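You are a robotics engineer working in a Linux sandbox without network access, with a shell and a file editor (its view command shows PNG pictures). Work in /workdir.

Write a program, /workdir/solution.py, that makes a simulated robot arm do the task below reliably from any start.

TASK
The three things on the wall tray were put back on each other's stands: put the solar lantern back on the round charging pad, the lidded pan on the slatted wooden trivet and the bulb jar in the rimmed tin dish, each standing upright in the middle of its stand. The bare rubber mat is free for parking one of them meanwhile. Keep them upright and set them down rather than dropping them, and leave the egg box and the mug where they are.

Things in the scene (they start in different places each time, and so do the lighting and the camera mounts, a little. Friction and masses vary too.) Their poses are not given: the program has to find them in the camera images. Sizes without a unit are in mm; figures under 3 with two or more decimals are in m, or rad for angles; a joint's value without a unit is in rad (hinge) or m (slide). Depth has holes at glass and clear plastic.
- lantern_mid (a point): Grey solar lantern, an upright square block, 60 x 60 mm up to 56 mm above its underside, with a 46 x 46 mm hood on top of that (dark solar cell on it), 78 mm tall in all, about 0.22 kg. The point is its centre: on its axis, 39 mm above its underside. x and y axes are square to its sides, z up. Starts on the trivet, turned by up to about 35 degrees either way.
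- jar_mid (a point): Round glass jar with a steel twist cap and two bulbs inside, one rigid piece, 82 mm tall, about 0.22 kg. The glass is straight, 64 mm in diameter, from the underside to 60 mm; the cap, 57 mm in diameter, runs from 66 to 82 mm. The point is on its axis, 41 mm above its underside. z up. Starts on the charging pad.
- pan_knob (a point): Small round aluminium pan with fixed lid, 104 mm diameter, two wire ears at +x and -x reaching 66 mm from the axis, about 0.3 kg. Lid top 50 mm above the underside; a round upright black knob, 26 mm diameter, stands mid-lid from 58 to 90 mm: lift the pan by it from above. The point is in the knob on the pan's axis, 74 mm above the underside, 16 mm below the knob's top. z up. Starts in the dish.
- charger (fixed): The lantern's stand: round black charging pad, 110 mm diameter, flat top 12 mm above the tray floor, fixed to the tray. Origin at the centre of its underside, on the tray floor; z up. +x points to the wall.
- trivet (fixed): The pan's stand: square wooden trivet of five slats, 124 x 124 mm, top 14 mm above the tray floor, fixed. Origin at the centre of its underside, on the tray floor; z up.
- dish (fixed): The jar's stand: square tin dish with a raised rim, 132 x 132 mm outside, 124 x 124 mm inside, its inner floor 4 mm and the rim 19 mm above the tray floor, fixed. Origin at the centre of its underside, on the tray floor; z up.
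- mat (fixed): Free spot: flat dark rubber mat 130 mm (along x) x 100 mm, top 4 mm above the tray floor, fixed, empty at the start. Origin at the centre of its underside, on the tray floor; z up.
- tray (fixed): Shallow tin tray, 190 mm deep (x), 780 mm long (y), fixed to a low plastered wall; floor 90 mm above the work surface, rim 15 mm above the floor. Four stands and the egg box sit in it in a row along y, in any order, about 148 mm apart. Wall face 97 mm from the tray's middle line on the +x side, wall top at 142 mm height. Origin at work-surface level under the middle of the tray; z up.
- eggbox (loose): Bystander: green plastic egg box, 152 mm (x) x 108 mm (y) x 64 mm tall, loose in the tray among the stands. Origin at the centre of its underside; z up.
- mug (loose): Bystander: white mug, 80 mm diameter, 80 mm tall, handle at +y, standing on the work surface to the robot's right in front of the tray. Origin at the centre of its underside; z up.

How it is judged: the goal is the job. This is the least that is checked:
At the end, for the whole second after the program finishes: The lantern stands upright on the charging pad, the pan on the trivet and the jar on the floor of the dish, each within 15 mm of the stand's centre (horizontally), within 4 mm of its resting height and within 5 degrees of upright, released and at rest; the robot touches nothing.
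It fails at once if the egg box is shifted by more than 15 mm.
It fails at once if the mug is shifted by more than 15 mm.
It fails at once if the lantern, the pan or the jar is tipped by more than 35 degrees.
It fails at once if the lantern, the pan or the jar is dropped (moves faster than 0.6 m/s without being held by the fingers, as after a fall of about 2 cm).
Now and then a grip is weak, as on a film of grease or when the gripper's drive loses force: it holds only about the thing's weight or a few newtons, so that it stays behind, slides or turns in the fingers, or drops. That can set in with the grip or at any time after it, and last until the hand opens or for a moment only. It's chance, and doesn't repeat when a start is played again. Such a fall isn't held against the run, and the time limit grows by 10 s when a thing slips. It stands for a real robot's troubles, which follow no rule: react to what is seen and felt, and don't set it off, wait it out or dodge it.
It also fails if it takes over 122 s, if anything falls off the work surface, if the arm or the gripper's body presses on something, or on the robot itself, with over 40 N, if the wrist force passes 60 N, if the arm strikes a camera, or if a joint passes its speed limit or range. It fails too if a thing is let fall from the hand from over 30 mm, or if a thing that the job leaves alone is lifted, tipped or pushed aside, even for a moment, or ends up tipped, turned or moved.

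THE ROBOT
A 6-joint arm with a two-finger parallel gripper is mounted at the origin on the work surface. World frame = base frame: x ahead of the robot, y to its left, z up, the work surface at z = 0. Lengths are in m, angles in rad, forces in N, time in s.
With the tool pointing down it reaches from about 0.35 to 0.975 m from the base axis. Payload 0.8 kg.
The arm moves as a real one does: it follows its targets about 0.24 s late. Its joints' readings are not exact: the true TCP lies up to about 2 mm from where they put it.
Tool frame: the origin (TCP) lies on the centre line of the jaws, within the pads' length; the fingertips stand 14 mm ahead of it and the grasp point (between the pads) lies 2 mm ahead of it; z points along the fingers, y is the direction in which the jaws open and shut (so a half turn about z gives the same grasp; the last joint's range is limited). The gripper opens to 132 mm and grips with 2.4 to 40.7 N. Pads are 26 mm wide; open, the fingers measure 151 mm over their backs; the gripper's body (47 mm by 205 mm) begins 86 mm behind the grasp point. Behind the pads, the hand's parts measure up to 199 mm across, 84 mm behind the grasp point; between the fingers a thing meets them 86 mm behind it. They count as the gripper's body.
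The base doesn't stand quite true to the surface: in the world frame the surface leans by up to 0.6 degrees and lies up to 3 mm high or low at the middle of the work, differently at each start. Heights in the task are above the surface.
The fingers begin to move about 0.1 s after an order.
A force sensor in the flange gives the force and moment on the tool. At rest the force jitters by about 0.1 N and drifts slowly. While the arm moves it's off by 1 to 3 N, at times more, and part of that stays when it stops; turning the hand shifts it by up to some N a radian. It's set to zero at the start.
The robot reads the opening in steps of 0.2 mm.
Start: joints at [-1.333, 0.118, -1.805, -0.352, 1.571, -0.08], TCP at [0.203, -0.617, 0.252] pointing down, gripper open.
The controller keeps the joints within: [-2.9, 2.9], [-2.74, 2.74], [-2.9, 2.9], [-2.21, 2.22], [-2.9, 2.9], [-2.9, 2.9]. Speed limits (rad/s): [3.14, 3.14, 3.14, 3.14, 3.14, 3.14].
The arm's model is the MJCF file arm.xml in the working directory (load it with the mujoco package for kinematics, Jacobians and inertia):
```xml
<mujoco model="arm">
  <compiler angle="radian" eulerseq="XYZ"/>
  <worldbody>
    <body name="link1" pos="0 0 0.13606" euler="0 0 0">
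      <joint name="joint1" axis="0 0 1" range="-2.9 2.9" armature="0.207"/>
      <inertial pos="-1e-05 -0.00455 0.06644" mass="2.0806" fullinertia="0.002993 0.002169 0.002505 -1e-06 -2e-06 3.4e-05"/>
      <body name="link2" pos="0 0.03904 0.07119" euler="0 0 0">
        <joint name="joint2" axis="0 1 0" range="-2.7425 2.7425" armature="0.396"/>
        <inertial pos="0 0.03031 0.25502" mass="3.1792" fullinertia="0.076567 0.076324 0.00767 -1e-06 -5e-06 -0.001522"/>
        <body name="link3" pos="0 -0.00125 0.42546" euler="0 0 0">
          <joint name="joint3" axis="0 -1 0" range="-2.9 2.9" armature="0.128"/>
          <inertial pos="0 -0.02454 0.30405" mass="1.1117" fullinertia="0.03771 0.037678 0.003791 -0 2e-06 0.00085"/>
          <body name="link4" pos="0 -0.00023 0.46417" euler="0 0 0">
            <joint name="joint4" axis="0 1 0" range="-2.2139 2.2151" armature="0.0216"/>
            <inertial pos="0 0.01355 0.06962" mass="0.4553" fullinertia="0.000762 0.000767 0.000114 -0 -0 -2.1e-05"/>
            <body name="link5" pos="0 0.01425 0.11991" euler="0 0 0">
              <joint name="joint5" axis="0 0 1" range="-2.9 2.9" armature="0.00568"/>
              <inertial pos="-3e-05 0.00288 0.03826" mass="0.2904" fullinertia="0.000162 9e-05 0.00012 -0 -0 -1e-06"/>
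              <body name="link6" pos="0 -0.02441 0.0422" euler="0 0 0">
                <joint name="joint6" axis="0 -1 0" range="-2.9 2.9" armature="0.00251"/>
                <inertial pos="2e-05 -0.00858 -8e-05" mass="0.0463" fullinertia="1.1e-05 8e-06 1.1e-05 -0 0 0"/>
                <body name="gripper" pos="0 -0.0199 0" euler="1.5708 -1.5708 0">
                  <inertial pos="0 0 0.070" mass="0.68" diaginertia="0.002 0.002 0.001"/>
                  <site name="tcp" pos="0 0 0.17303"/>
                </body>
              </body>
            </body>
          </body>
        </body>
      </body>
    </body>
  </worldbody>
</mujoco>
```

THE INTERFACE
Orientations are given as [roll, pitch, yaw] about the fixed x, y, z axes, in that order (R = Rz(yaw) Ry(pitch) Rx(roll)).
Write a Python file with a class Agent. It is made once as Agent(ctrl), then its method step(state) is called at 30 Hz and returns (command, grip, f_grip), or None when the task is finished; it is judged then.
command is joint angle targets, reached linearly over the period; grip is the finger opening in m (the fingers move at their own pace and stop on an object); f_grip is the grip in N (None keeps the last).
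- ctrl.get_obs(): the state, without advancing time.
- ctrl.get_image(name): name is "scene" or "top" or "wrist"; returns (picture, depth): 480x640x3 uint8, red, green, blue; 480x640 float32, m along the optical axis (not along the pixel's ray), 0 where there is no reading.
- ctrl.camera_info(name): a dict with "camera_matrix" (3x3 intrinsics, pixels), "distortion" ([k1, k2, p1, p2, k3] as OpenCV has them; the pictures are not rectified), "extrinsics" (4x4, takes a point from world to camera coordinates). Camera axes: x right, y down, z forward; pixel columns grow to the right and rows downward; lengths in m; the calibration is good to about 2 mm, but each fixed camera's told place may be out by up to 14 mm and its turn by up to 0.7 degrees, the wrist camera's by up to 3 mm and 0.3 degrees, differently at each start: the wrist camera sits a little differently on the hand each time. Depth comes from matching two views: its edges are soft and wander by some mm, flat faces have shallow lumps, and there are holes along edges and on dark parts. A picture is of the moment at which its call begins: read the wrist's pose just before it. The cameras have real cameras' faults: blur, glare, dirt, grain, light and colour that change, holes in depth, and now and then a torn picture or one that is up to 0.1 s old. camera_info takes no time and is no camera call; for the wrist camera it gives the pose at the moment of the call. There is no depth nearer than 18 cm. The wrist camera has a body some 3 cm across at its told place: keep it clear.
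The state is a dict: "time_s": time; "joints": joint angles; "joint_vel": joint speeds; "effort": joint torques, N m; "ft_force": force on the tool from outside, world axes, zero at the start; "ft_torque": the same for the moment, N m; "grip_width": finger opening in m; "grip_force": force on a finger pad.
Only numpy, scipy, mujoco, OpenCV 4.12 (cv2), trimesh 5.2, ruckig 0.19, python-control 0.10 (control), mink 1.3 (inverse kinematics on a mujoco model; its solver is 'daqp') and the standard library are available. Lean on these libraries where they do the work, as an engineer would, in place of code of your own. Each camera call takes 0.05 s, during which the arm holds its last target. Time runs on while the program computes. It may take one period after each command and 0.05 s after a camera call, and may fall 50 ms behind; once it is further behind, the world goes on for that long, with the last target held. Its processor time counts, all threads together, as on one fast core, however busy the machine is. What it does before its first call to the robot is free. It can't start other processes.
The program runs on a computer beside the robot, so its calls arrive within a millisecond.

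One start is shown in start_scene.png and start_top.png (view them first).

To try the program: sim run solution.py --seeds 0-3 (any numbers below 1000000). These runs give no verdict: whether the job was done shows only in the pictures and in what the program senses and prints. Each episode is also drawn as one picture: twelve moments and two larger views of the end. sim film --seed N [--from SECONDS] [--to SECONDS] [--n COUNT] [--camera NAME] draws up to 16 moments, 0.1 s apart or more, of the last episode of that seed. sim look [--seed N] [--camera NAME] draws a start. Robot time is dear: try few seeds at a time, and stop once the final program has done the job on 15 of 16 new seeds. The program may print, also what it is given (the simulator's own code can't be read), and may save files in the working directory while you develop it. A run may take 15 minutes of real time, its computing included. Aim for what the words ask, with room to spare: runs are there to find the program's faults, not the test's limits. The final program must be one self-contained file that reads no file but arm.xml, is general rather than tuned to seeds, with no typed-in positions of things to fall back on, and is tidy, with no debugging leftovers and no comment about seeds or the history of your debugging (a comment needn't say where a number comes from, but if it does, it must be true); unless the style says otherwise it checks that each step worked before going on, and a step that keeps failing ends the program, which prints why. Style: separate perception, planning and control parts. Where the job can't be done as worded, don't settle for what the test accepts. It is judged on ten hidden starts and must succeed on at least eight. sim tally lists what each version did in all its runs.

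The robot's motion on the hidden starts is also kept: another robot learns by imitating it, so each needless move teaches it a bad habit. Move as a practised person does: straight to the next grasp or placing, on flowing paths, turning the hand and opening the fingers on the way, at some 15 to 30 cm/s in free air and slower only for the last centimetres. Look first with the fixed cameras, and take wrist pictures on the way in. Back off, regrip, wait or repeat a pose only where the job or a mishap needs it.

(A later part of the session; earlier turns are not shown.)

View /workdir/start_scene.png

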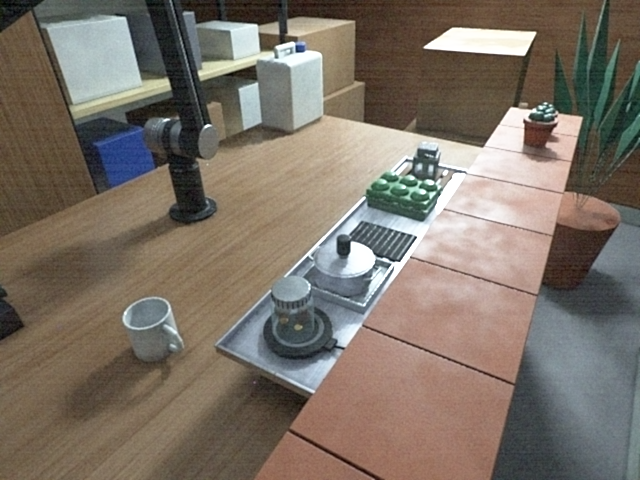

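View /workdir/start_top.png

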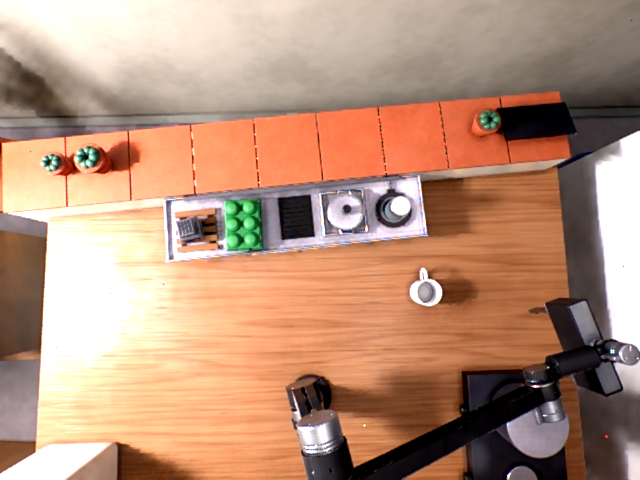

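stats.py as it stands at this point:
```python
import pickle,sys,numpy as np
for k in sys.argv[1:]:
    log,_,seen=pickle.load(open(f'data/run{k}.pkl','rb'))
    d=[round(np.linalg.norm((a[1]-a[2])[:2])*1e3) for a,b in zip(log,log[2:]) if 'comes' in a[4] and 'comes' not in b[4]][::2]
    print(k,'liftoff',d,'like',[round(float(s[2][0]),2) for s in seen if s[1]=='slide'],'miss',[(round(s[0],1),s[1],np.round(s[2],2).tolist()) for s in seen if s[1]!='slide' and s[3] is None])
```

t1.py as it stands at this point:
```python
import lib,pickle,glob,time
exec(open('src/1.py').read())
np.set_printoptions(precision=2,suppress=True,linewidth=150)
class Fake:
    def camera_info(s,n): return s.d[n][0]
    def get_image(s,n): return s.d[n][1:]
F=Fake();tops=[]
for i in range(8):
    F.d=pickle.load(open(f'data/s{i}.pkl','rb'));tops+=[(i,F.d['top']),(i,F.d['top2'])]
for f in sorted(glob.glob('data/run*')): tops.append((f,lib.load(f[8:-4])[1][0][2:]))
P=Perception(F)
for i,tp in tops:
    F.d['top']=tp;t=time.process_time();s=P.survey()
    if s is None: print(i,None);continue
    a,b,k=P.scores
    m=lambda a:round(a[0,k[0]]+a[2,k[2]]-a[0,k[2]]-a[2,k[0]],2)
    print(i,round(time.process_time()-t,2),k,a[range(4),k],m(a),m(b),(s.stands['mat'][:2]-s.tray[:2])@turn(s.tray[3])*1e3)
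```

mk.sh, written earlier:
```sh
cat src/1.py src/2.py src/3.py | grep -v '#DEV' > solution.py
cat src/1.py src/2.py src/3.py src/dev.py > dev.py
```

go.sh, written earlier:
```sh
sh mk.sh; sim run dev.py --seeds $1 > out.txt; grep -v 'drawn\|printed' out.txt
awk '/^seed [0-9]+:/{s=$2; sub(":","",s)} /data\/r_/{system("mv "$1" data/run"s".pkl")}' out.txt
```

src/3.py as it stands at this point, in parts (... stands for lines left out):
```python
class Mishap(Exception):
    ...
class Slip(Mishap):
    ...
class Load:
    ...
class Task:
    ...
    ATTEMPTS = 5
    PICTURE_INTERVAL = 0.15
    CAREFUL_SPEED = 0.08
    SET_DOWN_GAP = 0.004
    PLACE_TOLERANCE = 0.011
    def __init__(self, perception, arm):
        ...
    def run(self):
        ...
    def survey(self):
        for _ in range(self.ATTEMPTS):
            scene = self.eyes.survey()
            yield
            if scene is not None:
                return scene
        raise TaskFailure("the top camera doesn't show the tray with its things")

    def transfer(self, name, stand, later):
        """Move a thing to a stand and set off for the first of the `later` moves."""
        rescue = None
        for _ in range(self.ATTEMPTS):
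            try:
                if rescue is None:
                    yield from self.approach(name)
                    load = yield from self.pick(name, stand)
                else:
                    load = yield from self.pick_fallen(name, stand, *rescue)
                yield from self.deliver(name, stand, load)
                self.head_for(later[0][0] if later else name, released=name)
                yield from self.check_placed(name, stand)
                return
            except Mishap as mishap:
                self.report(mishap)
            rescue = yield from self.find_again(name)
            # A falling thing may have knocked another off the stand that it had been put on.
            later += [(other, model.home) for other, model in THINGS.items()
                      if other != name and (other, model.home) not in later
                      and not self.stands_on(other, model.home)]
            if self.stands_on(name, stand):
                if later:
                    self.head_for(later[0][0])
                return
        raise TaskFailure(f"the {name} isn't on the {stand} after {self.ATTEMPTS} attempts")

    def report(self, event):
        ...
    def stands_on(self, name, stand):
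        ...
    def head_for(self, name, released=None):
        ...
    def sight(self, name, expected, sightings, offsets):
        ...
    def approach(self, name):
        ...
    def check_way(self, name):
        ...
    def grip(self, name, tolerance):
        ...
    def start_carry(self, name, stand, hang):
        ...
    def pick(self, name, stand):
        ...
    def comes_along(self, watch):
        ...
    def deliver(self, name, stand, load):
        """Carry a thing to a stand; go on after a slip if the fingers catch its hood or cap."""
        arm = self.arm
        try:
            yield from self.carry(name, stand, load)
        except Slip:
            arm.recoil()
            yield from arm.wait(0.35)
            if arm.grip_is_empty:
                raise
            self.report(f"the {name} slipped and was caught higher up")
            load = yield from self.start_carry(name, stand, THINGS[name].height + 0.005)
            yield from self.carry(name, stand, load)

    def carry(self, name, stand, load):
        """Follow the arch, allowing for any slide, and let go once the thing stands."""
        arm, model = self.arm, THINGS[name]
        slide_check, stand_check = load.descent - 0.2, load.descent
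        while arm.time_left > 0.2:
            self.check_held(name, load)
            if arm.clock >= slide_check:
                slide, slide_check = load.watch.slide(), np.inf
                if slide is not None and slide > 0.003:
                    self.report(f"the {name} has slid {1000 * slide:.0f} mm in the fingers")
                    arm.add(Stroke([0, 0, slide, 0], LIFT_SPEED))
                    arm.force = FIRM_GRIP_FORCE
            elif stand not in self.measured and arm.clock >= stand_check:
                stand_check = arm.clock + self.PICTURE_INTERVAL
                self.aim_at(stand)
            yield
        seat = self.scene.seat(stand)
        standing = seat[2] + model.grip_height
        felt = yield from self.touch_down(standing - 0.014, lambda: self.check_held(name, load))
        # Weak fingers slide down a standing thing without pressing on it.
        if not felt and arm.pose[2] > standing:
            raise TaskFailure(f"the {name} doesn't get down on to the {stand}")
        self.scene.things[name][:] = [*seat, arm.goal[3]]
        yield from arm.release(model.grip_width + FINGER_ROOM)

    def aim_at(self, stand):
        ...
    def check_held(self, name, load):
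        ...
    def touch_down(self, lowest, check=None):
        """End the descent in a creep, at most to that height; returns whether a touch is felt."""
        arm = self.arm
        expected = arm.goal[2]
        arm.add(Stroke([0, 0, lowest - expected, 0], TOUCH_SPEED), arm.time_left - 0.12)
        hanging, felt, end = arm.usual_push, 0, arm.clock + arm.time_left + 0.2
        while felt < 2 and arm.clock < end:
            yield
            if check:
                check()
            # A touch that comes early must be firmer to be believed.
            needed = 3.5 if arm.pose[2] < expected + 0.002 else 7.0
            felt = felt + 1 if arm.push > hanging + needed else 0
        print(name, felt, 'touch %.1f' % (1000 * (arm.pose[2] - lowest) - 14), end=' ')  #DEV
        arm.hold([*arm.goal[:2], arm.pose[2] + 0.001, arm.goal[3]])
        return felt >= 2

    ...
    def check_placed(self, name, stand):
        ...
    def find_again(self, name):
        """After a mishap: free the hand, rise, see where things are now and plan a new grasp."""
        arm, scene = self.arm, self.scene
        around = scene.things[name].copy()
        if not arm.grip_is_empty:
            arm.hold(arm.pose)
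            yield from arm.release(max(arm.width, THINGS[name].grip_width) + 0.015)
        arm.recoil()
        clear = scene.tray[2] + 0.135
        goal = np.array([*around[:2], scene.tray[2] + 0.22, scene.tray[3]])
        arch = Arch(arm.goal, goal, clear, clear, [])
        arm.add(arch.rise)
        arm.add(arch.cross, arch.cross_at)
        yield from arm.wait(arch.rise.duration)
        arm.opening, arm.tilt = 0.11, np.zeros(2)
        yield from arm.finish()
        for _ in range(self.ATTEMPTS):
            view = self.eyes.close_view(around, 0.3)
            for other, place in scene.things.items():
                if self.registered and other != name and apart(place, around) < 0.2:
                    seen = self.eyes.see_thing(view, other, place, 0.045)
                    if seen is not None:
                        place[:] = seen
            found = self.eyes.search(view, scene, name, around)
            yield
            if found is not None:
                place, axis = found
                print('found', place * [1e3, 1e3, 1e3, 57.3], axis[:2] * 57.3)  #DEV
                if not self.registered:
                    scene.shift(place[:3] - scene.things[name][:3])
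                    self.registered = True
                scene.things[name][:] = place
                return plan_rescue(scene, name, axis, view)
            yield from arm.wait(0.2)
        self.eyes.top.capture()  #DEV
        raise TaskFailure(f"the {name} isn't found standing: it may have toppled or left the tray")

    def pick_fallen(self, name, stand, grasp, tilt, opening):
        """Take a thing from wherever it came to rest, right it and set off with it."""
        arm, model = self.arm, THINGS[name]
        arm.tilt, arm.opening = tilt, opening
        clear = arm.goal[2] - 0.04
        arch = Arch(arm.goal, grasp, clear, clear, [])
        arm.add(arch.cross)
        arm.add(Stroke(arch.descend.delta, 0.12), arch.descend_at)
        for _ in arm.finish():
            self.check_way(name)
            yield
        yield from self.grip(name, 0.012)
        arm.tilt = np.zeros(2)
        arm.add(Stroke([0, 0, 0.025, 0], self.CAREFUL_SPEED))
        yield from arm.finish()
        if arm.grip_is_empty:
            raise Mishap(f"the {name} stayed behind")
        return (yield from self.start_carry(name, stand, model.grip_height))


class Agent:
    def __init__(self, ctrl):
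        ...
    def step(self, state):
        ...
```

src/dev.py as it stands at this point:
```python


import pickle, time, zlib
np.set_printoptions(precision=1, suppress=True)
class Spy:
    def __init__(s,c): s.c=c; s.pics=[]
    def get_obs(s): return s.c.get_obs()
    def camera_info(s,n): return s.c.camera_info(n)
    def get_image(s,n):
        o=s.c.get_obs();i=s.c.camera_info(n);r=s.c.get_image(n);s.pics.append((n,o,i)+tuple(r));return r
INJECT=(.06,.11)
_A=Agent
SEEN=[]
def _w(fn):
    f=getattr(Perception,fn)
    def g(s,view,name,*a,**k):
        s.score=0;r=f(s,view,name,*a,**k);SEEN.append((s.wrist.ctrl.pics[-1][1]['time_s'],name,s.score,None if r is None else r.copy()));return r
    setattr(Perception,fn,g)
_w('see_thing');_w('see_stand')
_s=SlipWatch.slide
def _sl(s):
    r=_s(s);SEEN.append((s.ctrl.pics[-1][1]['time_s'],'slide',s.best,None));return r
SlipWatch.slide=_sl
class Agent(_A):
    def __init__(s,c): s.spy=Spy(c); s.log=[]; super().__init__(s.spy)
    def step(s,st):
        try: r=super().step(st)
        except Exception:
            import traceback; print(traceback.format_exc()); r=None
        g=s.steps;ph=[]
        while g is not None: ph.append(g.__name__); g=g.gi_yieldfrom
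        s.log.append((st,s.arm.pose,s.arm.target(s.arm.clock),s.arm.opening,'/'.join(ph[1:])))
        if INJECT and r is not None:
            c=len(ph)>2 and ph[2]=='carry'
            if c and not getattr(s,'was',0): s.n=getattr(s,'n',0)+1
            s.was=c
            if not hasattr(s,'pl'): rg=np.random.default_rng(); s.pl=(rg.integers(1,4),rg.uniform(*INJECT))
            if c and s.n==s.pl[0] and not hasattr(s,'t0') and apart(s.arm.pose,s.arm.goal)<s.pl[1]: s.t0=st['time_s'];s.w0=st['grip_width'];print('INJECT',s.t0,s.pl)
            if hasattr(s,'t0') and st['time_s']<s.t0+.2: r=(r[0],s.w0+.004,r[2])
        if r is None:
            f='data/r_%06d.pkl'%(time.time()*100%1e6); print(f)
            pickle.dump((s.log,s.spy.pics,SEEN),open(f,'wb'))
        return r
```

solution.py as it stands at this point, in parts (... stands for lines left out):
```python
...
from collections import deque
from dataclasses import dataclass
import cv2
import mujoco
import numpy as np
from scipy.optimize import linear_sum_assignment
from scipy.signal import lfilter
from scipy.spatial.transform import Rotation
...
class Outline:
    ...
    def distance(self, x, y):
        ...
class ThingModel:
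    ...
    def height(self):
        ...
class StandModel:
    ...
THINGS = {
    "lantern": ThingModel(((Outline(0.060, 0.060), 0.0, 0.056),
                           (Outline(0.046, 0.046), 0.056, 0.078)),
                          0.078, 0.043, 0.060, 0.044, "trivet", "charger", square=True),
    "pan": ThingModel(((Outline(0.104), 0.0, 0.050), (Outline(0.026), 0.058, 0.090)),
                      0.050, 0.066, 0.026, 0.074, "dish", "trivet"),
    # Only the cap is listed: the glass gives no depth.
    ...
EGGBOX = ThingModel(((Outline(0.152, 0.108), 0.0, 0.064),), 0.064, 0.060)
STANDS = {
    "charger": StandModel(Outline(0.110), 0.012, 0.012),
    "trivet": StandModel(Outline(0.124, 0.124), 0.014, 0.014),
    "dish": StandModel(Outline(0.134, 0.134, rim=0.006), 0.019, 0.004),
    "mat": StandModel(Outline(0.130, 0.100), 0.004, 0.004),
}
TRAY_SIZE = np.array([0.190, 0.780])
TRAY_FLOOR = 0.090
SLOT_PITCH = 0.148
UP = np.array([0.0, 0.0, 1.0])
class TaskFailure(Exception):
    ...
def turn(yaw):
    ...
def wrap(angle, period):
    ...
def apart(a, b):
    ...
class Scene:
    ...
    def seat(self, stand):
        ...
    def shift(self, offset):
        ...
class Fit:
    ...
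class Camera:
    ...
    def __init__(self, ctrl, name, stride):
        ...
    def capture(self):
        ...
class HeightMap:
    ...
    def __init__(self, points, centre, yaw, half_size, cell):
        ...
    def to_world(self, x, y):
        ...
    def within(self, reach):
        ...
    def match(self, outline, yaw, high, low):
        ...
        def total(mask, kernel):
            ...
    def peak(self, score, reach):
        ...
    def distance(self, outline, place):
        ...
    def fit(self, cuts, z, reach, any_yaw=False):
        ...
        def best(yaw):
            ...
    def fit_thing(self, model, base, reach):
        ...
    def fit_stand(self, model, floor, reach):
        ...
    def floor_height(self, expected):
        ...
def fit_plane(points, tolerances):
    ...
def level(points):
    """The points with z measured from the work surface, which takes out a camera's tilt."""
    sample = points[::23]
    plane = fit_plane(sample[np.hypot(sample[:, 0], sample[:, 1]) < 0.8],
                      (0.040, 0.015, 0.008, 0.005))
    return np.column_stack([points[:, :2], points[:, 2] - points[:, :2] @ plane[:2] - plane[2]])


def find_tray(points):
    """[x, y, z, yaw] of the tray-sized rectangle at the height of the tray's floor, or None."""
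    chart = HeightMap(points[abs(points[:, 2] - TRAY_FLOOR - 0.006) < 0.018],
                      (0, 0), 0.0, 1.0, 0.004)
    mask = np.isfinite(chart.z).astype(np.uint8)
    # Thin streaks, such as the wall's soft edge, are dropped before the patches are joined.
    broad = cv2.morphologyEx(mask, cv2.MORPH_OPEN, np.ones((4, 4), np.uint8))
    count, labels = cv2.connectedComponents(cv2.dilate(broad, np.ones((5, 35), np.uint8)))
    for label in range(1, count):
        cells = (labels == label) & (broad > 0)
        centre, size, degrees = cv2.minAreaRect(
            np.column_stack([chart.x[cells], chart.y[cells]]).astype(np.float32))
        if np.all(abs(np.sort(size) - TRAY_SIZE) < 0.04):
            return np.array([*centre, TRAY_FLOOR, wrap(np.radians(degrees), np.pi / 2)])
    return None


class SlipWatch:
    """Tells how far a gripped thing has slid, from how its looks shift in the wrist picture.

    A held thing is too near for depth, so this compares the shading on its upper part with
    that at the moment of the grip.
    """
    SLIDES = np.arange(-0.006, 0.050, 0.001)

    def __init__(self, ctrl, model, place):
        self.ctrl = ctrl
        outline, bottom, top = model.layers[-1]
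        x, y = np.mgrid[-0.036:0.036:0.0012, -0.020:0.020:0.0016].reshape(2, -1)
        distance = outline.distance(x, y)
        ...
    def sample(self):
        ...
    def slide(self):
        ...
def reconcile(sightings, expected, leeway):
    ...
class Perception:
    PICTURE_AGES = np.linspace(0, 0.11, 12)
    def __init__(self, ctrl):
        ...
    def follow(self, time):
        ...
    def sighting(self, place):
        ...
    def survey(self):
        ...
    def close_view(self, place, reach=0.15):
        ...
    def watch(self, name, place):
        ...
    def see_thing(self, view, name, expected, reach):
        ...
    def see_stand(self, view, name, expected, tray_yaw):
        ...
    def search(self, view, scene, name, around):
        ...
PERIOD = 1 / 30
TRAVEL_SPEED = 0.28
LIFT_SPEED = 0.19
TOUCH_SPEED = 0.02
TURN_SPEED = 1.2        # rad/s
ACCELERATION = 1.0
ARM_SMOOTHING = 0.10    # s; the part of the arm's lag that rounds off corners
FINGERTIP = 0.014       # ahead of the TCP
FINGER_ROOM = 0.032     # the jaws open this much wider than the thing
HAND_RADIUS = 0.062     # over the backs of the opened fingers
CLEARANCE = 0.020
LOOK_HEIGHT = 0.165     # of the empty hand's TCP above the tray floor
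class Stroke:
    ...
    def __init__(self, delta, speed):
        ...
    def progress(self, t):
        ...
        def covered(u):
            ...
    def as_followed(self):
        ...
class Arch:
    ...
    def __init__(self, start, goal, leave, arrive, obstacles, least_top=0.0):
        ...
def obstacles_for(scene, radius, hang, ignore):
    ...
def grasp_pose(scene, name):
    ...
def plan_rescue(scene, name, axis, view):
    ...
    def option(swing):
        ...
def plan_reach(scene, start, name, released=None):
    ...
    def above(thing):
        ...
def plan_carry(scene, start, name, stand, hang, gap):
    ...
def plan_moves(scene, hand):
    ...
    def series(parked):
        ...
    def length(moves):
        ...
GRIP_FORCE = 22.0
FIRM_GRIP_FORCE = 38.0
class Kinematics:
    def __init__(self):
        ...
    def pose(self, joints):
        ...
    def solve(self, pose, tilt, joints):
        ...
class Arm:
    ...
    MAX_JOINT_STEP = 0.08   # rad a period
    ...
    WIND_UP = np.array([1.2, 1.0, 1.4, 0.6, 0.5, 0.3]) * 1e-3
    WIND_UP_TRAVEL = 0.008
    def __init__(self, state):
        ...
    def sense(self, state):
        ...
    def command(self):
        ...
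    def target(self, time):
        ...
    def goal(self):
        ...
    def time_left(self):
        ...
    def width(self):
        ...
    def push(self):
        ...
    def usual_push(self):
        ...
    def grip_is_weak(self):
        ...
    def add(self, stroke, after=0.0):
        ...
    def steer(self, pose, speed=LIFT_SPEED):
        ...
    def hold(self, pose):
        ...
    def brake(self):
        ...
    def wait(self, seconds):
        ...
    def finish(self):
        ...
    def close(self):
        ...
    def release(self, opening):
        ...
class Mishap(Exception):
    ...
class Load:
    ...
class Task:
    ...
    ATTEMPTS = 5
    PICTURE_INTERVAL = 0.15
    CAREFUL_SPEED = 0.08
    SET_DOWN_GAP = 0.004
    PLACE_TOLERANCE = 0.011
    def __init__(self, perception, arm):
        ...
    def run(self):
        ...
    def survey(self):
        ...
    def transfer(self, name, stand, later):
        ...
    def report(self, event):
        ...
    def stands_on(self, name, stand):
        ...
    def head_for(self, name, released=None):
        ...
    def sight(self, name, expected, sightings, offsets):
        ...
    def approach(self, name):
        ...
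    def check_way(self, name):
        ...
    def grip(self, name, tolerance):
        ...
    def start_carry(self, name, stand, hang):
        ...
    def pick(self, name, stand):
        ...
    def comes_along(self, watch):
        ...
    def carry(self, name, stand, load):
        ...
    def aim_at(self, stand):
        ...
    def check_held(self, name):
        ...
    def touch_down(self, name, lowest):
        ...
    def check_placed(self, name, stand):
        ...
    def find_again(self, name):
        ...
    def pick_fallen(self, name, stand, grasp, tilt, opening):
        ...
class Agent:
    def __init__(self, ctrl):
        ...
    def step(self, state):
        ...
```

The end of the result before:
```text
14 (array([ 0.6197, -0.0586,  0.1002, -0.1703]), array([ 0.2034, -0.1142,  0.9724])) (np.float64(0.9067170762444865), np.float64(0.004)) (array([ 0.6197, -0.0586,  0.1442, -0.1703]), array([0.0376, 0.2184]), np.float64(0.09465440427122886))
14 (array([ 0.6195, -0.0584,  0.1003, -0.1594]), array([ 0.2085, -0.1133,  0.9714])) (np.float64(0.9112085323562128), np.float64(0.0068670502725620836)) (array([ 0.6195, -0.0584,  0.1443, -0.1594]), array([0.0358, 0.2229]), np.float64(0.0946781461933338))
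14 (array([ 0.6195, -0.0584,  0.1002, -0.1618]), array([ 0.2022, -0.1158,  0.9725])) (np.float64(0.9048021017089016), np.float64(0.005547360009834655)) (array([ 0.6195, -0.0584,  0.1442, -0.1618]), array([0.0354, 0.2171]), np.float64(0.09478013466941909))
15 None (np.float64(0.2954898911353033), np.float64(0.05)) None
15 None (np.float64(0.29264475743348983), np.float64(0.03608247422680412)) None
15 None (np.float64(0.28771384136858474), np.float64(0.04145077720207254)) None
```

```bash
cd /workdir; python - <<'E'
s=open('src/3.py').read()
a=s.index("        try:\n            yield from self.carry(");b=s.index("    def carry(")
s=s[:a]+'''        for _ in range(self.ATTEMPTS):
            try:
                yield from self.carry(name, stand, load)
                return
            except Slip:
                arm.recoil()
                yield from arm.wait(0.35)
                if arm.grip_is_empty:
                    raise
            self.report(f"the {name} slipped and was caught higher up")
            load = yield from self.start_carry(name, stand, THINGS[name].height + 0.005)
        raise TaskFailure(f"the {name} keeps slipping in the fingers")

'''+s[b:]
s=s.replace('''        if not arm.grip_is_empty:
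            arm.hold(arm.pose)''','''        if arm.grip_is_empty:
            arm.opening = arm.width
        else:
            arm.hold(arm.pose)''').replace("print(name, felt,","print(felt,")
open('src/3.py','w').write(s)
E
sed -i 's/^INJECT=.*/INJECT=(.07,.15)/' src/dev.py; sh go.sh 14-19; grep drawn out.txt
```

```text
seed 14: ran (27.57 s, 0.33 s of it while the program computed)
  peaks (forces smoothed over 0.04 s; joint_speed as a share of its limit): {'wrist_N': 7.3, 'joint_speed': 0.41}
    2 touch 0.9 on mat [ 5.  -3.6 -0.1] [ 4.6 -4.   4.5]
    2 touch 1.9 on charger [ 3.  -3.6  0.6] [ 2.7 -2.7 12.5]
    2 touch 1.5 on trivet [ 3.8 -2.8  0.4] None
    2 touch 2.1 on dish [ 3.2 -2.2  0.4] [ 3.2 -2.2  4.4]
    Done: each thing stands on its own stand.
    data/r_927463.pkl
seed 15: ran (26.65 s, 0.3 s of it while the program computed)
  peaks (forces smoothed over 0.04 s; joint_speed as a share of its limit): {'wrist_N': 8.1, 'joint_speed': 0.27}
    2 touch 1.7 on mat [2.8 1.7 0.6] [2.2 1.3 3.9]
    2 touch 1.8 on charger [ 2.  -0.1  0.4] [ 0.7 -0.7 12. ]
    2 touch 1.3 on trivet [2.7 2.3 0.3] [ 1.   2.9 14.5]
    2 touch 1.8 on dish [ 2.1  2.6 -0.8] [2.3 2.6 4.1]
    Done: each thing stands on its own stand.
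    data/r_926886.pkl
seed 16: ran (27.02 s, 0.35 s of it while the program computed)
  peaks (forces smoothed over 0.04 s; joint_speed as a share of its limit): {'wrist_N': 10.05, 'joint_speed': 0.19}
    2 touch 2.1 on mat [ 3.3 -3.   0.9] [ 2.1 -4.1  4.5]
    2 touch 1.8 on charger [ 1.5 -3.8  0.8] [-0.5 -4.  12.6]
    2 touch 1.8 on trivet [2.3 2.  0.9] None
    2 touch 1.5 on dish [ 3.  -2.9  0.5] [ 3.  -2.9  4.3]
    Done: each thing stands on its own stand.
    data/r_927232.pkl
seed 17: ran (27.6 s, 0.32 s of it while the program computed)
  peaks (forces smoothed over 0.04 s; joint_speed as a share of its limit): {'wrist_N': 9.32, 'joint_speed': 0.27}
    2 touch 1.7 on mat [ 2.6 -2.   0.6] [ 1.9 -3.2  3.8]
    2 touch 1.5 on charger [ 3.4 -1.3 -0.2] [ 2.4 -3.4 11.6]
    2 touch 0.9 on trivet [ 2.9  0.  -0. ] None
    2 touch 1.7 on dish [ 2.2 -1.4  0. ] [ 1.5 -1.4  3.7]
    Done: each thing stands on its own stand.
    data/r_927160.pkl
seed 18: ran (29.71 s, 0.28 s of it while the program computed)
  peaks (forces smoothed over 0.04 s; joint_speed as a share of its limit): {'wrist_N': 9.07, 'joint_speed': 0.23}
    2 touch 1.3 on mat [ 2.  -3.   0.1] [ 2.  -3.6  4.3]
    2 touch 1.6 on trivet [ 2.9 -0.9  0.8] None
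    2 touch 4.8 on dish [ 2.4 -2.3  0.3] [ 2.4 -2.3  4.2]
    23.0 s: the grip on the lantern is weak; gripping anew
    2 touch 0.5 on charger [ 4.3 -1.5  0.3] [ 5.1 -1.3 12.4]
    Done: each thing stands on its own stand.
    data/r_933328.pkl
seed 19: ran (27.09 s, 0.39 s of it while the program computed)
  peaks (forces smoothed over 0.04 s; joint_speed as a share of its limit): {'wrist_N': 10.48, 'joint_speed': 0.2}
    2 touch 1.2 on mat [ 3.4 -0.1  0.2] [ 3.5 -1.5  4.1]
    2 touch 1.2 on trivet [3.1 0.7 0.3] [ 2.3  1.7 14.2]
    2 touch 1.4 on dish [ 2.8 -1.5  0.6] [ 3.6 -1.5  4.1]
    2 touch 1.7 on charger [3.2 1.4 0.1] [ 2.4  1.5 11.9]
    Done: each thing stands on its own stand.
    data/r_933218.pkl
6 run
seed 14 drawn, picture: /workdir/pics/film_35_14.png
seed 15 drawn, picture: /workdir/pics/film_35_15.png
seed 16 drawn, picture: /workdir/pics/film_35_16.png
seed 17 drawn, picture: /workdir/pics/film_35_17.png
seed 18 drawn, picture: /workdir/pics/film_35_18.png
seed 19 drawn, picture: /workdir/pics/film_35_19.png
```

```bash
cd /workdir; python stats.py 14 15 16 17 18 19; sed -i "s/ph\[2\]=='carry'/ph[2]=='deliver'/" src/dev.py; sh go.sh 14-17; grep drawn out.txt
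```

```text
14 liftoff [6, 5, 5, 5] like [0.97, 0.96, 0.98, 0.97, 0.99, 0.95, 0.97, 0.93] miss [(7.6, 'lantern', [0.16, 0.04]), (19.8, 'trivet', [0.09, 0.09])]
15 liftoff [4, 4, 5, 3] like [0.98, 0.91, 1.0, 0.95, 1.0, 0.99, 0.98, 0.92] miss [(7.9, 'lantern', [0.34, 0.02])]
16 liftoff [4, 5, 7, 4] like [0.97, 0.87, 0.97, 0.96, 1.0, 0.99, 0.98, 0.91] miss [(19.7, 'trivet', [0.12, 0.11])]
17 liftoff [5, 4, 6, 4] like [0.98, 0.92, 0.99, 0.88, 1.0, 0.99, 0.98, 0.9] miss [(19.9, 'trivet', [0.11, 0.09])]
18 liftoff [4, 5, 5, 2, 3] like [0.99, 0.94, 1.0, 0.96, 0.98, 0.89, 0.99, 0.94] miss [(16.0, 'trivet', [0.11, 0.07])]
19 liftoff [4, 5, 3, 5] like [0.99, 0.98, 0.99, 0.97, 0.98, 0.95, 0.99, 0.98] miss [(7.5, 'pan', [0.34, 0.05])]
seed 14: ran (32.68 s, 0.33 s of it while the program computed)
  peaks (forces smoothed over 0.04 s; joint_speed as a share of its limit): {'wrist_N': 7.19, 'joint_speed': 0.44}
    2 touch 1.0 on mat [ 3.3 -2.8 -0.1] [ 2.8 -3.1  4.4]
    2 touch 1.9 on charger [ 2.9 -3.9  0.5] [ 2.8 -3.5 12.5]
    INJECT 17.7667 (np.int64(3), 0.07774459888421083)
    18.3 s: the pan has slipped out of the fingers
    found [515.1 270.4 104.4   0. ] [-0.5  0.3]
    2 touch 0.6 on trivet [ 3.3 -0.1  0.3] None
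    2 touch 2.1 on dish [ 2.9 -2.5  0.4] [ 2.9 -2.5  4.4]
    Done: each thing stands on its own stand.
    data/r_940310.pkl
seed 15: ran (32.96 s, 0.34 s of it while the program computed)
  peaks (forces smoothed over 0.04 s; joint_speed as a share of its limit): {'wrist_N': 4.94, 'joint_speed': 0.51}
    INJECT 5.5083 (np.int64(1), 0.10009994762423845)
    6.0 s: the jar has slipped out of the fingers
    found [565.  103.2 100.7   0. ] [ -5.3 -32. ]
    2 touch 4.0 on mat [7.6 4.9 0.8] [9.  1.3 3.9]
    2 touch 1.6 on charger [2.9 0.6 0.4] [ 1.8 -0.1 12.1]
    2 touch 1.5 on trivet [3.2 1.9 0.4] [ 1.   2.3 14.5]
    2 touch 1.8 on dish [2.7 1.7 0.5] [2.3 1.7 4.1]
    Done: each thing stands on its own stand.
    data/r_940199.pkl
seed 16: ran (33.73 s, 0.32 s of it while the program computed)
  peaks (forces smoothed over 0.04 s; joint_speed as a share of its limit): {'wrist_N': 10.72, 'joint_speed': 0.49}
    INJECT 5.1917 (np.int64(1), 0.11743401758894155)
    5.7 s: the jar has slipped out of the fingers
    found [535.8 -74.9  97.5   0. ] [-0.1 -4.2]
    2 touch 2.0 on mat [2.8 1.4 1.2] [ 2.4 -0.8  4.2]
    2 touch 2.0 on charger [ 1.3 -3.4  1.6] [-0.3 -3.9 12.6]
    2 touch 1.8 on trivet [2.6 2.3 0.9] None
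    2 touch 1.5 on dish [ 3.  -2.7  0.4] [ 3.  -2.7  4.3]
    Done: each thing stands on its own stand.
    data/r_940144.pkl
seed 17: ran (33.46 s, 0.36 s of it while the program computed)
  peaks (forces smoothed over 0.04 s; joint_speed as a share of its limit): {'wrist_N': 5.68, 'joint_speed': 0.31}
    INJECT 4.6167 (np.int64(1), 0.08579598535170577)
    5.1 s: the jar has slipped out of the fingers
    found [ 560.2 -216.4   98.6    0. ] [0.3 0.1]
    2 touch 1.1 on mat [ 2.3 -0.7  0.5] [ 1.6 -1.8  3.8]
    2 touch 1.2 on charger [ 3.6 -1.4 -0.3] [ 2.4 -3.6 11.5]
    2 touch 1.1 on trivet [ 0.9 -3.   2.4] None
    2 touch 1.4 on dish [ 2.8 -1.4  0.4] [ 1.  -1.4  3.7]
    Done: each thing stands on its own stand.
    data/r_940195.pkl
4 run
seed 14 drawn, picture: /workdir/pics/film_39_14.png
seed 15 drawn, picture: /workdir/pics/film_39_15.png
seed 16 drawn, picture: /workdir/pics/film_39_16.png
seed 17 drawn, picture: /workdir/pics/film_39_17.png
```

```bash
cd /workdir; python - <<'E'
s=open('src/1.py').read()
a=s.index("def find_tray");b=s.index("class SlipWatch")
s=s[:a]+'''def find_tray(points):
    """[x, y, z, yaw] of the tray in levelled points, or None."""
    chart = HeightMap(points[abs(points[:, 2] - TRAY_FLOOR - 0.006) < 0.018],
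                      (0, 0), 0.0, 1.0, 0.004)
    mask = np.isfinite(chart.z).astype(np.uint8)
    # Thin streaks, such as the wall's soft edge, are dropped before the patches are joined.
    floor = cv2.morphologyEx(mask, cv2.MORPH_OPEN, np.ones((4, 4), np.uint8))
    count, labels = cv2.connectedComponents(cv2.dilate(floor, np.ones((3, 45), np.uint8)))
    raised = points[abs(points[:, 2] - TRAY_FLOOR - 0.05) < 0.065]
    for label in range(1, count):
        cells = (labels == label) & (floor > 0)
        centre, size, degrees = cv2.minAreaRect(
            np.column_stack([chart.x[cells], chart.y[cells]]).astype(np.float32))
        if abs(min(size) - TRAY_SIZE[0]) > 0.04 or max(size) < TRAY_SIZE[1] / 2:
            continue
        # Things may hide the floor at the ends, so those are found along the middle line.
        yaw = wrap(np.radians(degrees), np.pi / 2)
        strip = HeightMap(raised, centre, yaw, (0.05, 0.6), 0.004)
        along = strip.y[0, np.isfinite(strip.z).mean(0) > 0.3]
        if along.size and abs(np.ptp(along) - TRAY_SIZE[1]) < 0.06:
            return np.array([*strip.to_world(0, (along[0] + along[-1]) / 2), TRAY_FLOOR, yaw])
    return None


'''+s[b:]
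open('src/1.py','w').write(s)
E
sed -i 's/^INJECT=.*/INJECT=None/' src/dev.py; OMP_NUM_THREADS=1 python t1.py; sh mk.sh; awk 'length>100{print FILENAME":"FNR}' solution.py; wc -l solution.py; sed -n '/^# Task/,$p' solution.py
```

```text
0 0.14 [2 0 3 4] [0.7  0.73 0.76 0.78] 0.35 0.53 [   1.51 -148.  ]
0 0.13 [2 0 3 4] [0.7  0.66 0.77 0.78] 0.38 0.52 [   0.79 -145.82]
1 0.12 [2 4 0 3] [0.73 0.62 0.78 0.78] 0.2 0.51 [  -5.61 -147.41]
1 0.12 [2 4 0 3] [0.73 0.59 0.79 0.78] 0.23 0.56 [  -5.24 -148.6 ]
2 0.17 [3 2 1 0] [0.66 0.53 0.74 0.8 ] 0.3 0.51 [  7.28 295.42]
2 0.18 [3 2 1 0] [0.69 0.54 0.75 0.8 ] 0.31 0.48 [  6.33 294.87]
3 0.18 [0 4 2 1] [0.67 0.63 0.78 0.76] 0.4 0.36 [ -2.4  147.94]
3 0.18 [0 4 2 1] [0.65 0.61 0.81 0.74] 0.36 0.44 [ -0.   150.67]
4 0.12 [3 2 1 4] [0.67 0.59 0.77 0.72] 0.28 0.56 [  -2.51 -299.26]
4 0.12 [3 2 1 4] [0.69 0.63 0.79 0.74] 0.34 0.59 [  -2.35 -296.  ]
5 0.13 [1 0 4 2] [0.65 0.66 0.79 0.76] 0.35 0.36 [  7.7  147.39]
5 0.13 [1 0 4 2] [0.72 0.66 0.58 0.78] 0.3 0.38 [  7.73 147.17]
6 0.12 [1 3 4 0] [0.72 0.64 0.74 0.75] 0.29 0.44 [-13.03   0.99]
6 0.12 [1 3 4 0] [0.73 0.56 0.73 0.78] 0.25 0.45 [-13.48   4.31]
7 0.12 [2 3 0 1] [0.7  0.62 0.79 0.81] 0.19 0.5 [  9.47 297.74]
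7 0.13 [2 3 0 1] [0.69 0.64 0.79 0.78] 0.29 0.42 [  9.67 296.  ]
data/run0.pkl 0.12 [2 0 3 4] [0.7  0.73 0.76 0.78] 0.35 0.53 [   1.52 -148.  ]
data/run1.pkl 0.12 [2 4 0 3] [0.71 0.62 0.77 0.8 ] 0.24 0.55 [  -6.41 -151.27]
data/run10.pkl 0.12 [3 0 2 1] [0.68 0.58 0.73 0.78] 0.28 0.51 [-10.49 295.4 ]
data/run11.pkl 0.12 [2 4 1 0] [0.72 0.59 0.79 0.75] 0.34 0.54 [-10.49 143.15]
data/run12.pkl 0.12 [3 2 0 4] [0.69 0.67 0.73 0.72] 0.28 0.51 [ -11.83 -147.42]
data/run13.pkl 0.12 [1 3 4 0] [0.71 0.57 0.76 0.77] 0.36 0.37 [-10.08   4.  ]
data/run14.pkl 0.12 [4 0 2 1] [0.69 0.64 0.78 0.84] 0.26 0.48 [  4.5 148. ]
data/run15.pkl 0.12 [4 2 0 1] [0.64 0.69 0.8  0.76] 0.31 0.41 [  5.19 143.56]
data/run16.pkl 0.14 [4 3 0 1] [0.68 0.59 0.77 0.79] 0.26 0.46 [-10.46   0.  ]
data/run17.pkl 0.16 [4 2 0 3] [0.69 0.57 0.76 0.8 ] 0.23 0.46 [  -1.11 -148.  ]
data/run18.pkl 0.13 [4 1 3 2] [0.63 0.68 0.76 0.79] 0.25 0.43 [   8.71 -296.15]
data/run19.pkl 0.13 [0 3 4 1] [0.66 0.68 0.73 0.74] 0.28 0.52 [ 5.44 -2.42]
data/run2.pkl 0.13 [3 2 1 0] [0.66 0.53 0.74 0.8 ] 0.29 0.51 [  7.26 295.51]
data/run3.pkl 0.13 [0 4 2 1] [0.67 0.63 0.78 0.76] 0.4 0.36 [ -2.43 147.87]
data/run4.pkl 0.12 [3 2 1 4] [0.66 0.59 0.77 0.72] 0.29 0.56 [  -2.56 -299.29]
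data/run5.pkl 0.12 [1 0 4 2] [0.65 0.66 0.79 0.76] 0.35 0.38 [  7.33 147.26]
data/run6.pkl 0.13 [1 3 4 0] [0.72 0.64 0.75 0.75] 0.29 0.44 [-13.12   0.9 ]
data/run7.pkl 0.17 [2 3 0 1] [0.7  0.62 0.79 0.81] 0.19 0.5 [  9.45 297.67]
data/run8.pkl 0.19 [0 3 4 1] [0.7  0.66 0.76 0.79] 0.2 0.26 [-9.67 -4.  ]
data/run9.pkl 0.19 [1 2 0 4] [0.74 0.58 0.74 0.78] 0.34 0.38 [  4.38 152.  ]
solution.py:584
solution.py:952
1147 solution.py
# Task
# ======================================================================================

class Mishap(Exception):
    """A step didn't work, and may be tried again."""


class Slip(Mishap):
    """The pads have lost the part of the thing that they held."""


@dataclass
class Load:
    """A thing on its way in the hand."""
    hang: float         # its underside below the TCP
    width: float        # between the pads
    watch: SlipWatch
    descent: float      # the time at which the hand starts down


class Task:
    """Each step is a generator that yields once per control period."""
    ATTEMPTS = 5
    PICTURE_INTERVAL = 0.15
    CAREFUL_SPEED = 0.08
    SET_DOWN_GAP = 0.004
    PLACE_TOLERANCE = 0.011

    def __init__(self, perception, arm):
        self.eyes, self.arm = perception, arm
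        self.scene = None
        self.registered = False     # the top camera's offset has been measured
        self.measured = set()       # the stands that the wrist camera has seen
        self.descend_at = 0.0

    def run(self):
        self.scene = yield from self.survey()
        moves = plan_moves(self.scene, self.arm.pose)
        self.head_for(moves[0][0])
        while moves:
            yield from self.transfer(*moves.pop(0), moves)
        yield from self.arm.finish()
        print("Done: each thing stands on its own stand.")

    def survey(self):
        for _ in range(self.ATTEMPTS):
            scene = self.eyes.survey()
            yield
            if scene is not None:
                return scene
        raise TaskFailure("the top camera doesn't show the tray with its things")

    def transfer(self, name, stand, later):
        """Move a thing to a stand and set off for the first of the `later` moves."""
        rescue = None
        for _ in range(self.ATTEMPTS):
            try:
                if rescue is None:
                    yield from self.approach(name)
                    load = yield from self.pick(name, stand)
                else:
                    load = yield from self.pick_fallen(name, stand, *rescue)
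                yield from self.deliver(name, stand, load)
                self.head_for(later[0][0] if later else name, released=name)
                yield from self.check_placed(name, stand)
                return
            except Mishap as mishap:
                self.report(mishap)
            rescue = yield from self.find_again(name)
            # A falling thing may have knocked another off the stand that it had been put on.
            later += [(other, model.home) for other, model in THINGS.items()
                      if other != name and (other, model.home) not in later
                      and not self.stands_on(other, model.home)]
            if self.stands_on(name, stand):
                if later:
                    self.head_for(later[0][0])
                return
        raise TaskFailure(f"the {name} isn't on the {stand} after {self.ATTEMPTS} attempts")

    def report(self, event):
        print(f"{self.arm.state['time_s']:.1f} s: {event}")

    def stands_on(self, name, stand):
        place, seat = self.scene.things[name], self.scene.seat(stand)
        tolerance = 0.025 if stand == "mat" else self.PLACE_TOLERANCE
        return apart(place, seat) < tolerance and abs(place[2] - seat[2]) < 0.004

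    # ---- reaching ----

    def head_for(self, name, released=None):
        """Start the way to above a thing; the descent waits until the thing has been seen."""
        arm = self.arm
        arch = plan_reach(self.scene, arm.goal, name, released)
        arm.add(arch.rise)
        arm.add(arch.cross, arch.cross_at)
        self.descend_at = arm.clock + arch.descend_at

    def sight(self, name, expected, sightings, offsets):
        """Add a wrist picture to what is known of a thing and of the stand's offset from it.

        Returns whether the picture bears out where the thing was thought to be.
        """
        scene, place = self.scene, self.scene.things[name]
        view = self.eyes.close_view(place)
        seen = self.eyes.see_thing(view, name, place, 0.04 if self.registered else 0.055)
        if seen is None:
            return False
        sightings.append(self.eyes.sighting(seen))
        change = reconcile(sightings, expected, 0.005 if self.registered else 0.03) - place[:3]
        if self.registered:
            place[:3] += change
        else:
            scene.shift(change)
        place[3] = seen[3]
        stand = THINGS[name].start
        if apart(place, scene.stands[stand]) < 0.03:
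            below = seen[:3] - [0, 0, STANDS[stand].seat]
            under = self.eyes.see_stand(view, stand, below, scene.tray[3])
            if under is not None:
                offsets.append(under - seen[:3])
                self.measured.add(stand)
        if offsets:
            scene.stands[stand] = place[:3] + np.median(offsets, axis=0)
        return np.linalg.norm(change) < 0.008

    def approach(self, name):
        """Come down round a thing, steering by wrist pictures until it is too near for them."""
        arm, model, place = self.arm, THINGS[name], self.scene.things[name]
        arm.opening = model.grip_width + FINGER_ROOM
        expected, sightings, offsets = place[:3].copy(), [], []
        descending, next_picture, deadline = False, 0.0, arm.clock + arm.time_left + 1.5
        while not descending or arm.pose[2] > arm.goal[2] + 0.008:
            if arm.clock > deadline:
                raise Mishap(f"the hand doesn't get down to the {name}" if descending
                             else f"the {name} isn't seen where it should be")
            in_view = (apart(arm.pose, place) < 0.12
                       and arm.pose[2] > place[2] + model.height + 0.028)
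            if in_view and arm.clock >= next_picture:
                next_picture = arm.clock + self.PICTURE_INTERVAL
                confirmed = self.sight(name, expected, sightings, offsets)
                pose = grasp_pose(self.scene, name)
                arm.steer(pose if descending else np.array([*pose[:2], arm.goal[2], pose[3]]))
                if confirmed and not descending:
                    arm.add(Stroke(pose - arm.goal, LIFT_SPEED), self.descend_at - arm.clock)
                    descending, deadline = True, arm.clock + arm.time_left + 1.5
            self.check_way(name)
            yield
        self.registered = True

    def check_way(self, name):
        if self.arm.push > self.arm.usual_push + 10:
            raise Mishap(f"the fingers met something on the way to the {name}")

    # ---- holding ----

    def grip(self, name, tolerance):
        yield from self.arm.close()
        if abs(self.arm.width - THINGS[name].grip_width) > tolerance:
            raise Mishap(f"the fingers shut to {1000 * self.arm.width:.0f} mm at the {name}")

    def start_carry(self, name, stand, hang):
        arm = self.arm
        watch = self.eyes.watch(name, arm.pose - [0, 0, hang, 0])
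        yield
        arch = plan_carry(self.scene, arm.goal, name, stand, hang, self.SET_DOWN_GAP)
        arm.add(arch.rise)
        arm.add(arch.cross, arch.cross_at)
        arm.add(arch.descend, arch.descend_at)
        return Load(hang, arm.width, watch, arm.clock + arch.descend_at)

    def pick(self, name, stand):
        """Grip the thing between the fingers and set off with it; regrip if the grip is weak."""
        arm, grasp = self.arm, self.arm.goal
        for _ in range(self.ATTEMPTS):
            yield from self.grip(name, 0.005)
            load = yield from self.start_carry(name, stand, arm.pose[2] - self.scene.things[name][2])
            if (yield from self.comes_along(load.watch)):
                return load
            self.report(f"the grip on the {name} is weak; gripping anew")
            lifting = arm.target(arm.clock)[2] > grasp[2] + 0.005
            arm.hold([*grasp[:2], arm.pose[2], grasp[3]])
            if lifting:
                arm.steer(grasp, self.CAREFUL_SPEED)
                yield from self.touch_down(grasp[2])
            yield from arm.release(THINGS[name].grip_width + FINGER_ROOM)
            arm.steer(grasp, self.CAREFUL_SPEED)
            yield from arm.wait(arm.time_left + 0.2 if lifting else 0.1)
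        raise TaskFailure(f"the {name} keeps slipping out of the fingers")

    def comes_along(self, watch):
        """Whether the gripped thing follows the first centimetre of the lift."""
        arm = self.arm
        start, deadline = arm.pose[2], arm.clock + 1.0
        while arm.pose[2] < start + 0.006 and arm.clock < deadline:
            if arm.grip_is_weak:
                return False
            yield
        for _ in range(2):
            slide = watch.slide()
            yield
            if slide is not None:
                return abs(slide) < 0.0035
        return False

    def deliver(self, name, stand, load):
        """Carry a thing to a stand; go on after a slip if the fingers catch its hood or cap."""
        arm = self.arm
        for _ in range(self.ATTEMPTS):
            try:
                yield from self.carry(name, stand, load)
                return
            except Slip:
                arm.recoil()
                yield from arm.wait(0.35)
                if arm.grip_is_empty:
                    raise
            self.report(f"the {name} slipped and was caught higher up")
            load = yield from self.start_carry(name, stand, THINGS[name].height + 0.005)
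        raise TaskFailure(f"the {name} keeps slipping in the fingers")

    def carry(self, name, stand, load):
        """Follow the arch, allowing for any slide, and let go once the thing stands."""
        arm, model = self.arm, THINGS[name]
        slide_check, stand_check = load.descent - 0.2, load.descent
        while arm.time_left > 0.2:
            self.check_held(name, load)
            if arm.clock >= slide_check:
                slide, slide_check = load.watch.slide(), np.inf
                if slide is not None and slide > 0.003:
                    self.report(f"the {name} has slid {1000 * slide:.0f} mm in the fingers")
                    arm.add(Stroke([0, 0, slide, 0], LIFT_SPEED))
                    arm.force = FIRM_GRIP_FORCE
            elif stand not in self.measured and arm.clock >= stand_check:
                stand_check = arm.clock + self.PICTURE_INTERVAL
                self.aim_at(stand)
            yield
        seat = self.scene.seat(stand)
        standing = seat[2] + model.grip_height
        felt = yield from self.touch_down(standing - 0.014, lambda: self.check_held(name, load))
        # Weak fingers slide down a standing thing without pressing on it.
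        if not felt and arm.pose[2] > standing:
            raise TaskFailure(f"the {name} doesn't get down on to the {stand}")
        self.scene.things[name][:] = [*seat, arm.goal[3]]
        yield from arm.release(model.grip_width + FINGER_ROOM)

    def aim_at(self, stand):
        """Correct the way to a stand that the wrist camera hasn't seen yet."""
        expected = self.scene.stands[stand]
        seen = self.eyes.see_stand(self.eyes.close_view(expected), stand, expected,
                                   self.scene.tray[3])
        if seen is not None:
            self.scene.stands[stand] = reconcile([self.eyes.sighting(seen)], expected, 0.005)
            self.measured.add(stand)
            self.arm.add(Stroke([*self.scene.stands[stand] - expected, 0], LIFT_SPEED))

    def check_held(self, name, load):
        arm = self.arm
        if arm.grip_is_weak:
            arm.force = FIRM_GRIP_FORCE
        if arm.grip_is_empty or arm.width < load.width - 0.005:
            self.scene.things[name][:2] = arm.pose[:2]
            raise Slip(f"the {name} has slipped out of the fingers")

    def touch_down(self, lowest, check=None):
        """End the descent in a creep, at most to that height; returns whether a touch is felt."""
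        arm = self.arm
        expected = arm.goal[2]
        arm.add(Stroke([0, 0, lowest - expected, 0], TOUCH_SPEED), arm.time_left - 0.12)
        hanging, felt, end = arm.usual_push, 0, arm.clock + arm.time_left + 0.2
        while felt < 2 and arm.clock < end:
            yield
            if check:
                check()
            # A touch that comes early must be firmer to be believed.
            needed = 3.5 if arm.pose[2] < expected + 0.002 else 7.0
            felt = felt + 1 if arm.push > hanging + needed else 0
        arm.hold([*arm.goal[:2], arm.pose[2] + 0.001, arm.goal[3]])
        return felt >= 2

    # ---- checking and recovering ----

    def check_placed(self, name, stand):
        """Look back at a thing as the hand rises from it."""
        arm, scene, place = self.arm, self.scene, self.scene.things[name]
        deadline = arm.clock + 2.0
        while arm.pose[2] < place[2] + THINGS[name].height + 0.036 and arm.clock < deadline:
            yield
        for _ in range(3):
            view, seat = self.eyes.close_view(place), scene.seat(stand)
            seen = self.eyes.see_thing(view, name, seat, 0.035)
            if seen is not None:
                place[:3] = reconcile([self.eyes.sighting(seen)], seat, 0.002)
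            yield
            if seen is not None and self.stands_on(name, stand):
                return
        raise Mishap(f"the {name} isn't seen in the middle of the {stand}")

    def find_again(self, name):
        """After a mishap: free the hand, rise, see where things are now and plan a new grasp."""
        arm, scene = self.arm, self.scene
        around = scene.things[name].copy()
        if arm.grip_is_empty:
            arm.opening = arm.width
        else:
            arm.hold(arm.pose)
            yield from arm.release(max(arm.width, THINGS[name].grip_width) + 0.015)
        arm.recoil()
        clear = scene.tray[2] + 0.135
        goal = np.array([*around[:2], scene.tray[2] + 0.22, scene.tray[3]])
        arch = Arch(arm.goal, goal, clear, clear, [])
        arm.add(arch.rise)
        arm.add(arch.cross, arch.cross_at)
        yield from arm.wait(arch.rise.duration)
        arm.opening, arm.tilt = 0.11, np.zeros(2)
        yield from arm.finish()
        for _ in range(self.ATTEMPTS):
            view = self.eyes.close_view(around, 0.3)
            for other, place in scene.things.items():
                if self.registered and other != name and apart(place, around) < 0.2:
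                    seen = self.eyes.see_thing(view, other, place, 0.045)
                    if seen is not None:
                        place[:] = seen
            found = self.eyes.search(view, scene, name, around)
            yield
            if found is not None:
                place, axis = found
                if not self.registered:
                    scene.shift(place[:3] - scene.things[name][:3])
                    self.registered = True
                scene.things[name][:] = place
                return plan_rescue(scene, name, axis, view)
            yield from arm.wait(0.2)
        raise TaskFailure(f"the {name} isn't found standing: it may have toppled or left the tray")

    def pick_fallen(self, name, stand, grasp, tilt, opening):
        """Take a thing from wherever it came to rest, right it and set off with it."""
        arm, model = self.arm, THINGS[name]
        arm.tilt, arm.opening = tilt, opening
        clear = arm.goal[2] - 0.04
        arch = Arch(arm.goal, grasp, clear, clear, [])
        arm.add(arch.cross)
        arm.add(Stroke(arch.descend.delta, 0.12), arch.descend_at)
        for _ in arm.finish():
            self.check_way(name)
            yield
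        yield from self.grip(name, 0.012)
        arm.tilt = np.zeros(2)
        arm.add(Stroke([0, 0, 0.025, 0], self.CAREFUL_SPEED))
        yield from arm.finish()
        if arm.grip_is_empty:
            raise Mishap(f"the {name} stayed behind")
        return (yield from self.start_carry(name, stand, model.grip_height))


class Agent:
    def __init__(self, ctrl):
        self.arm = Arm(ctrl.get_obs())
        self.perception = Perception(ctrl)
        self.steps = Task(self.perception, self.arm).run()

    def step(self, state):
        self.arm.sense(state)
        self.perception.follow(state["time_s"])
        try:
            next(self.steps)
        except StopIteration:
            return None
        except TaskFailure as failure:
            print(f"Stopped: {failure}.")
            return None
        return self.arm.command()
```

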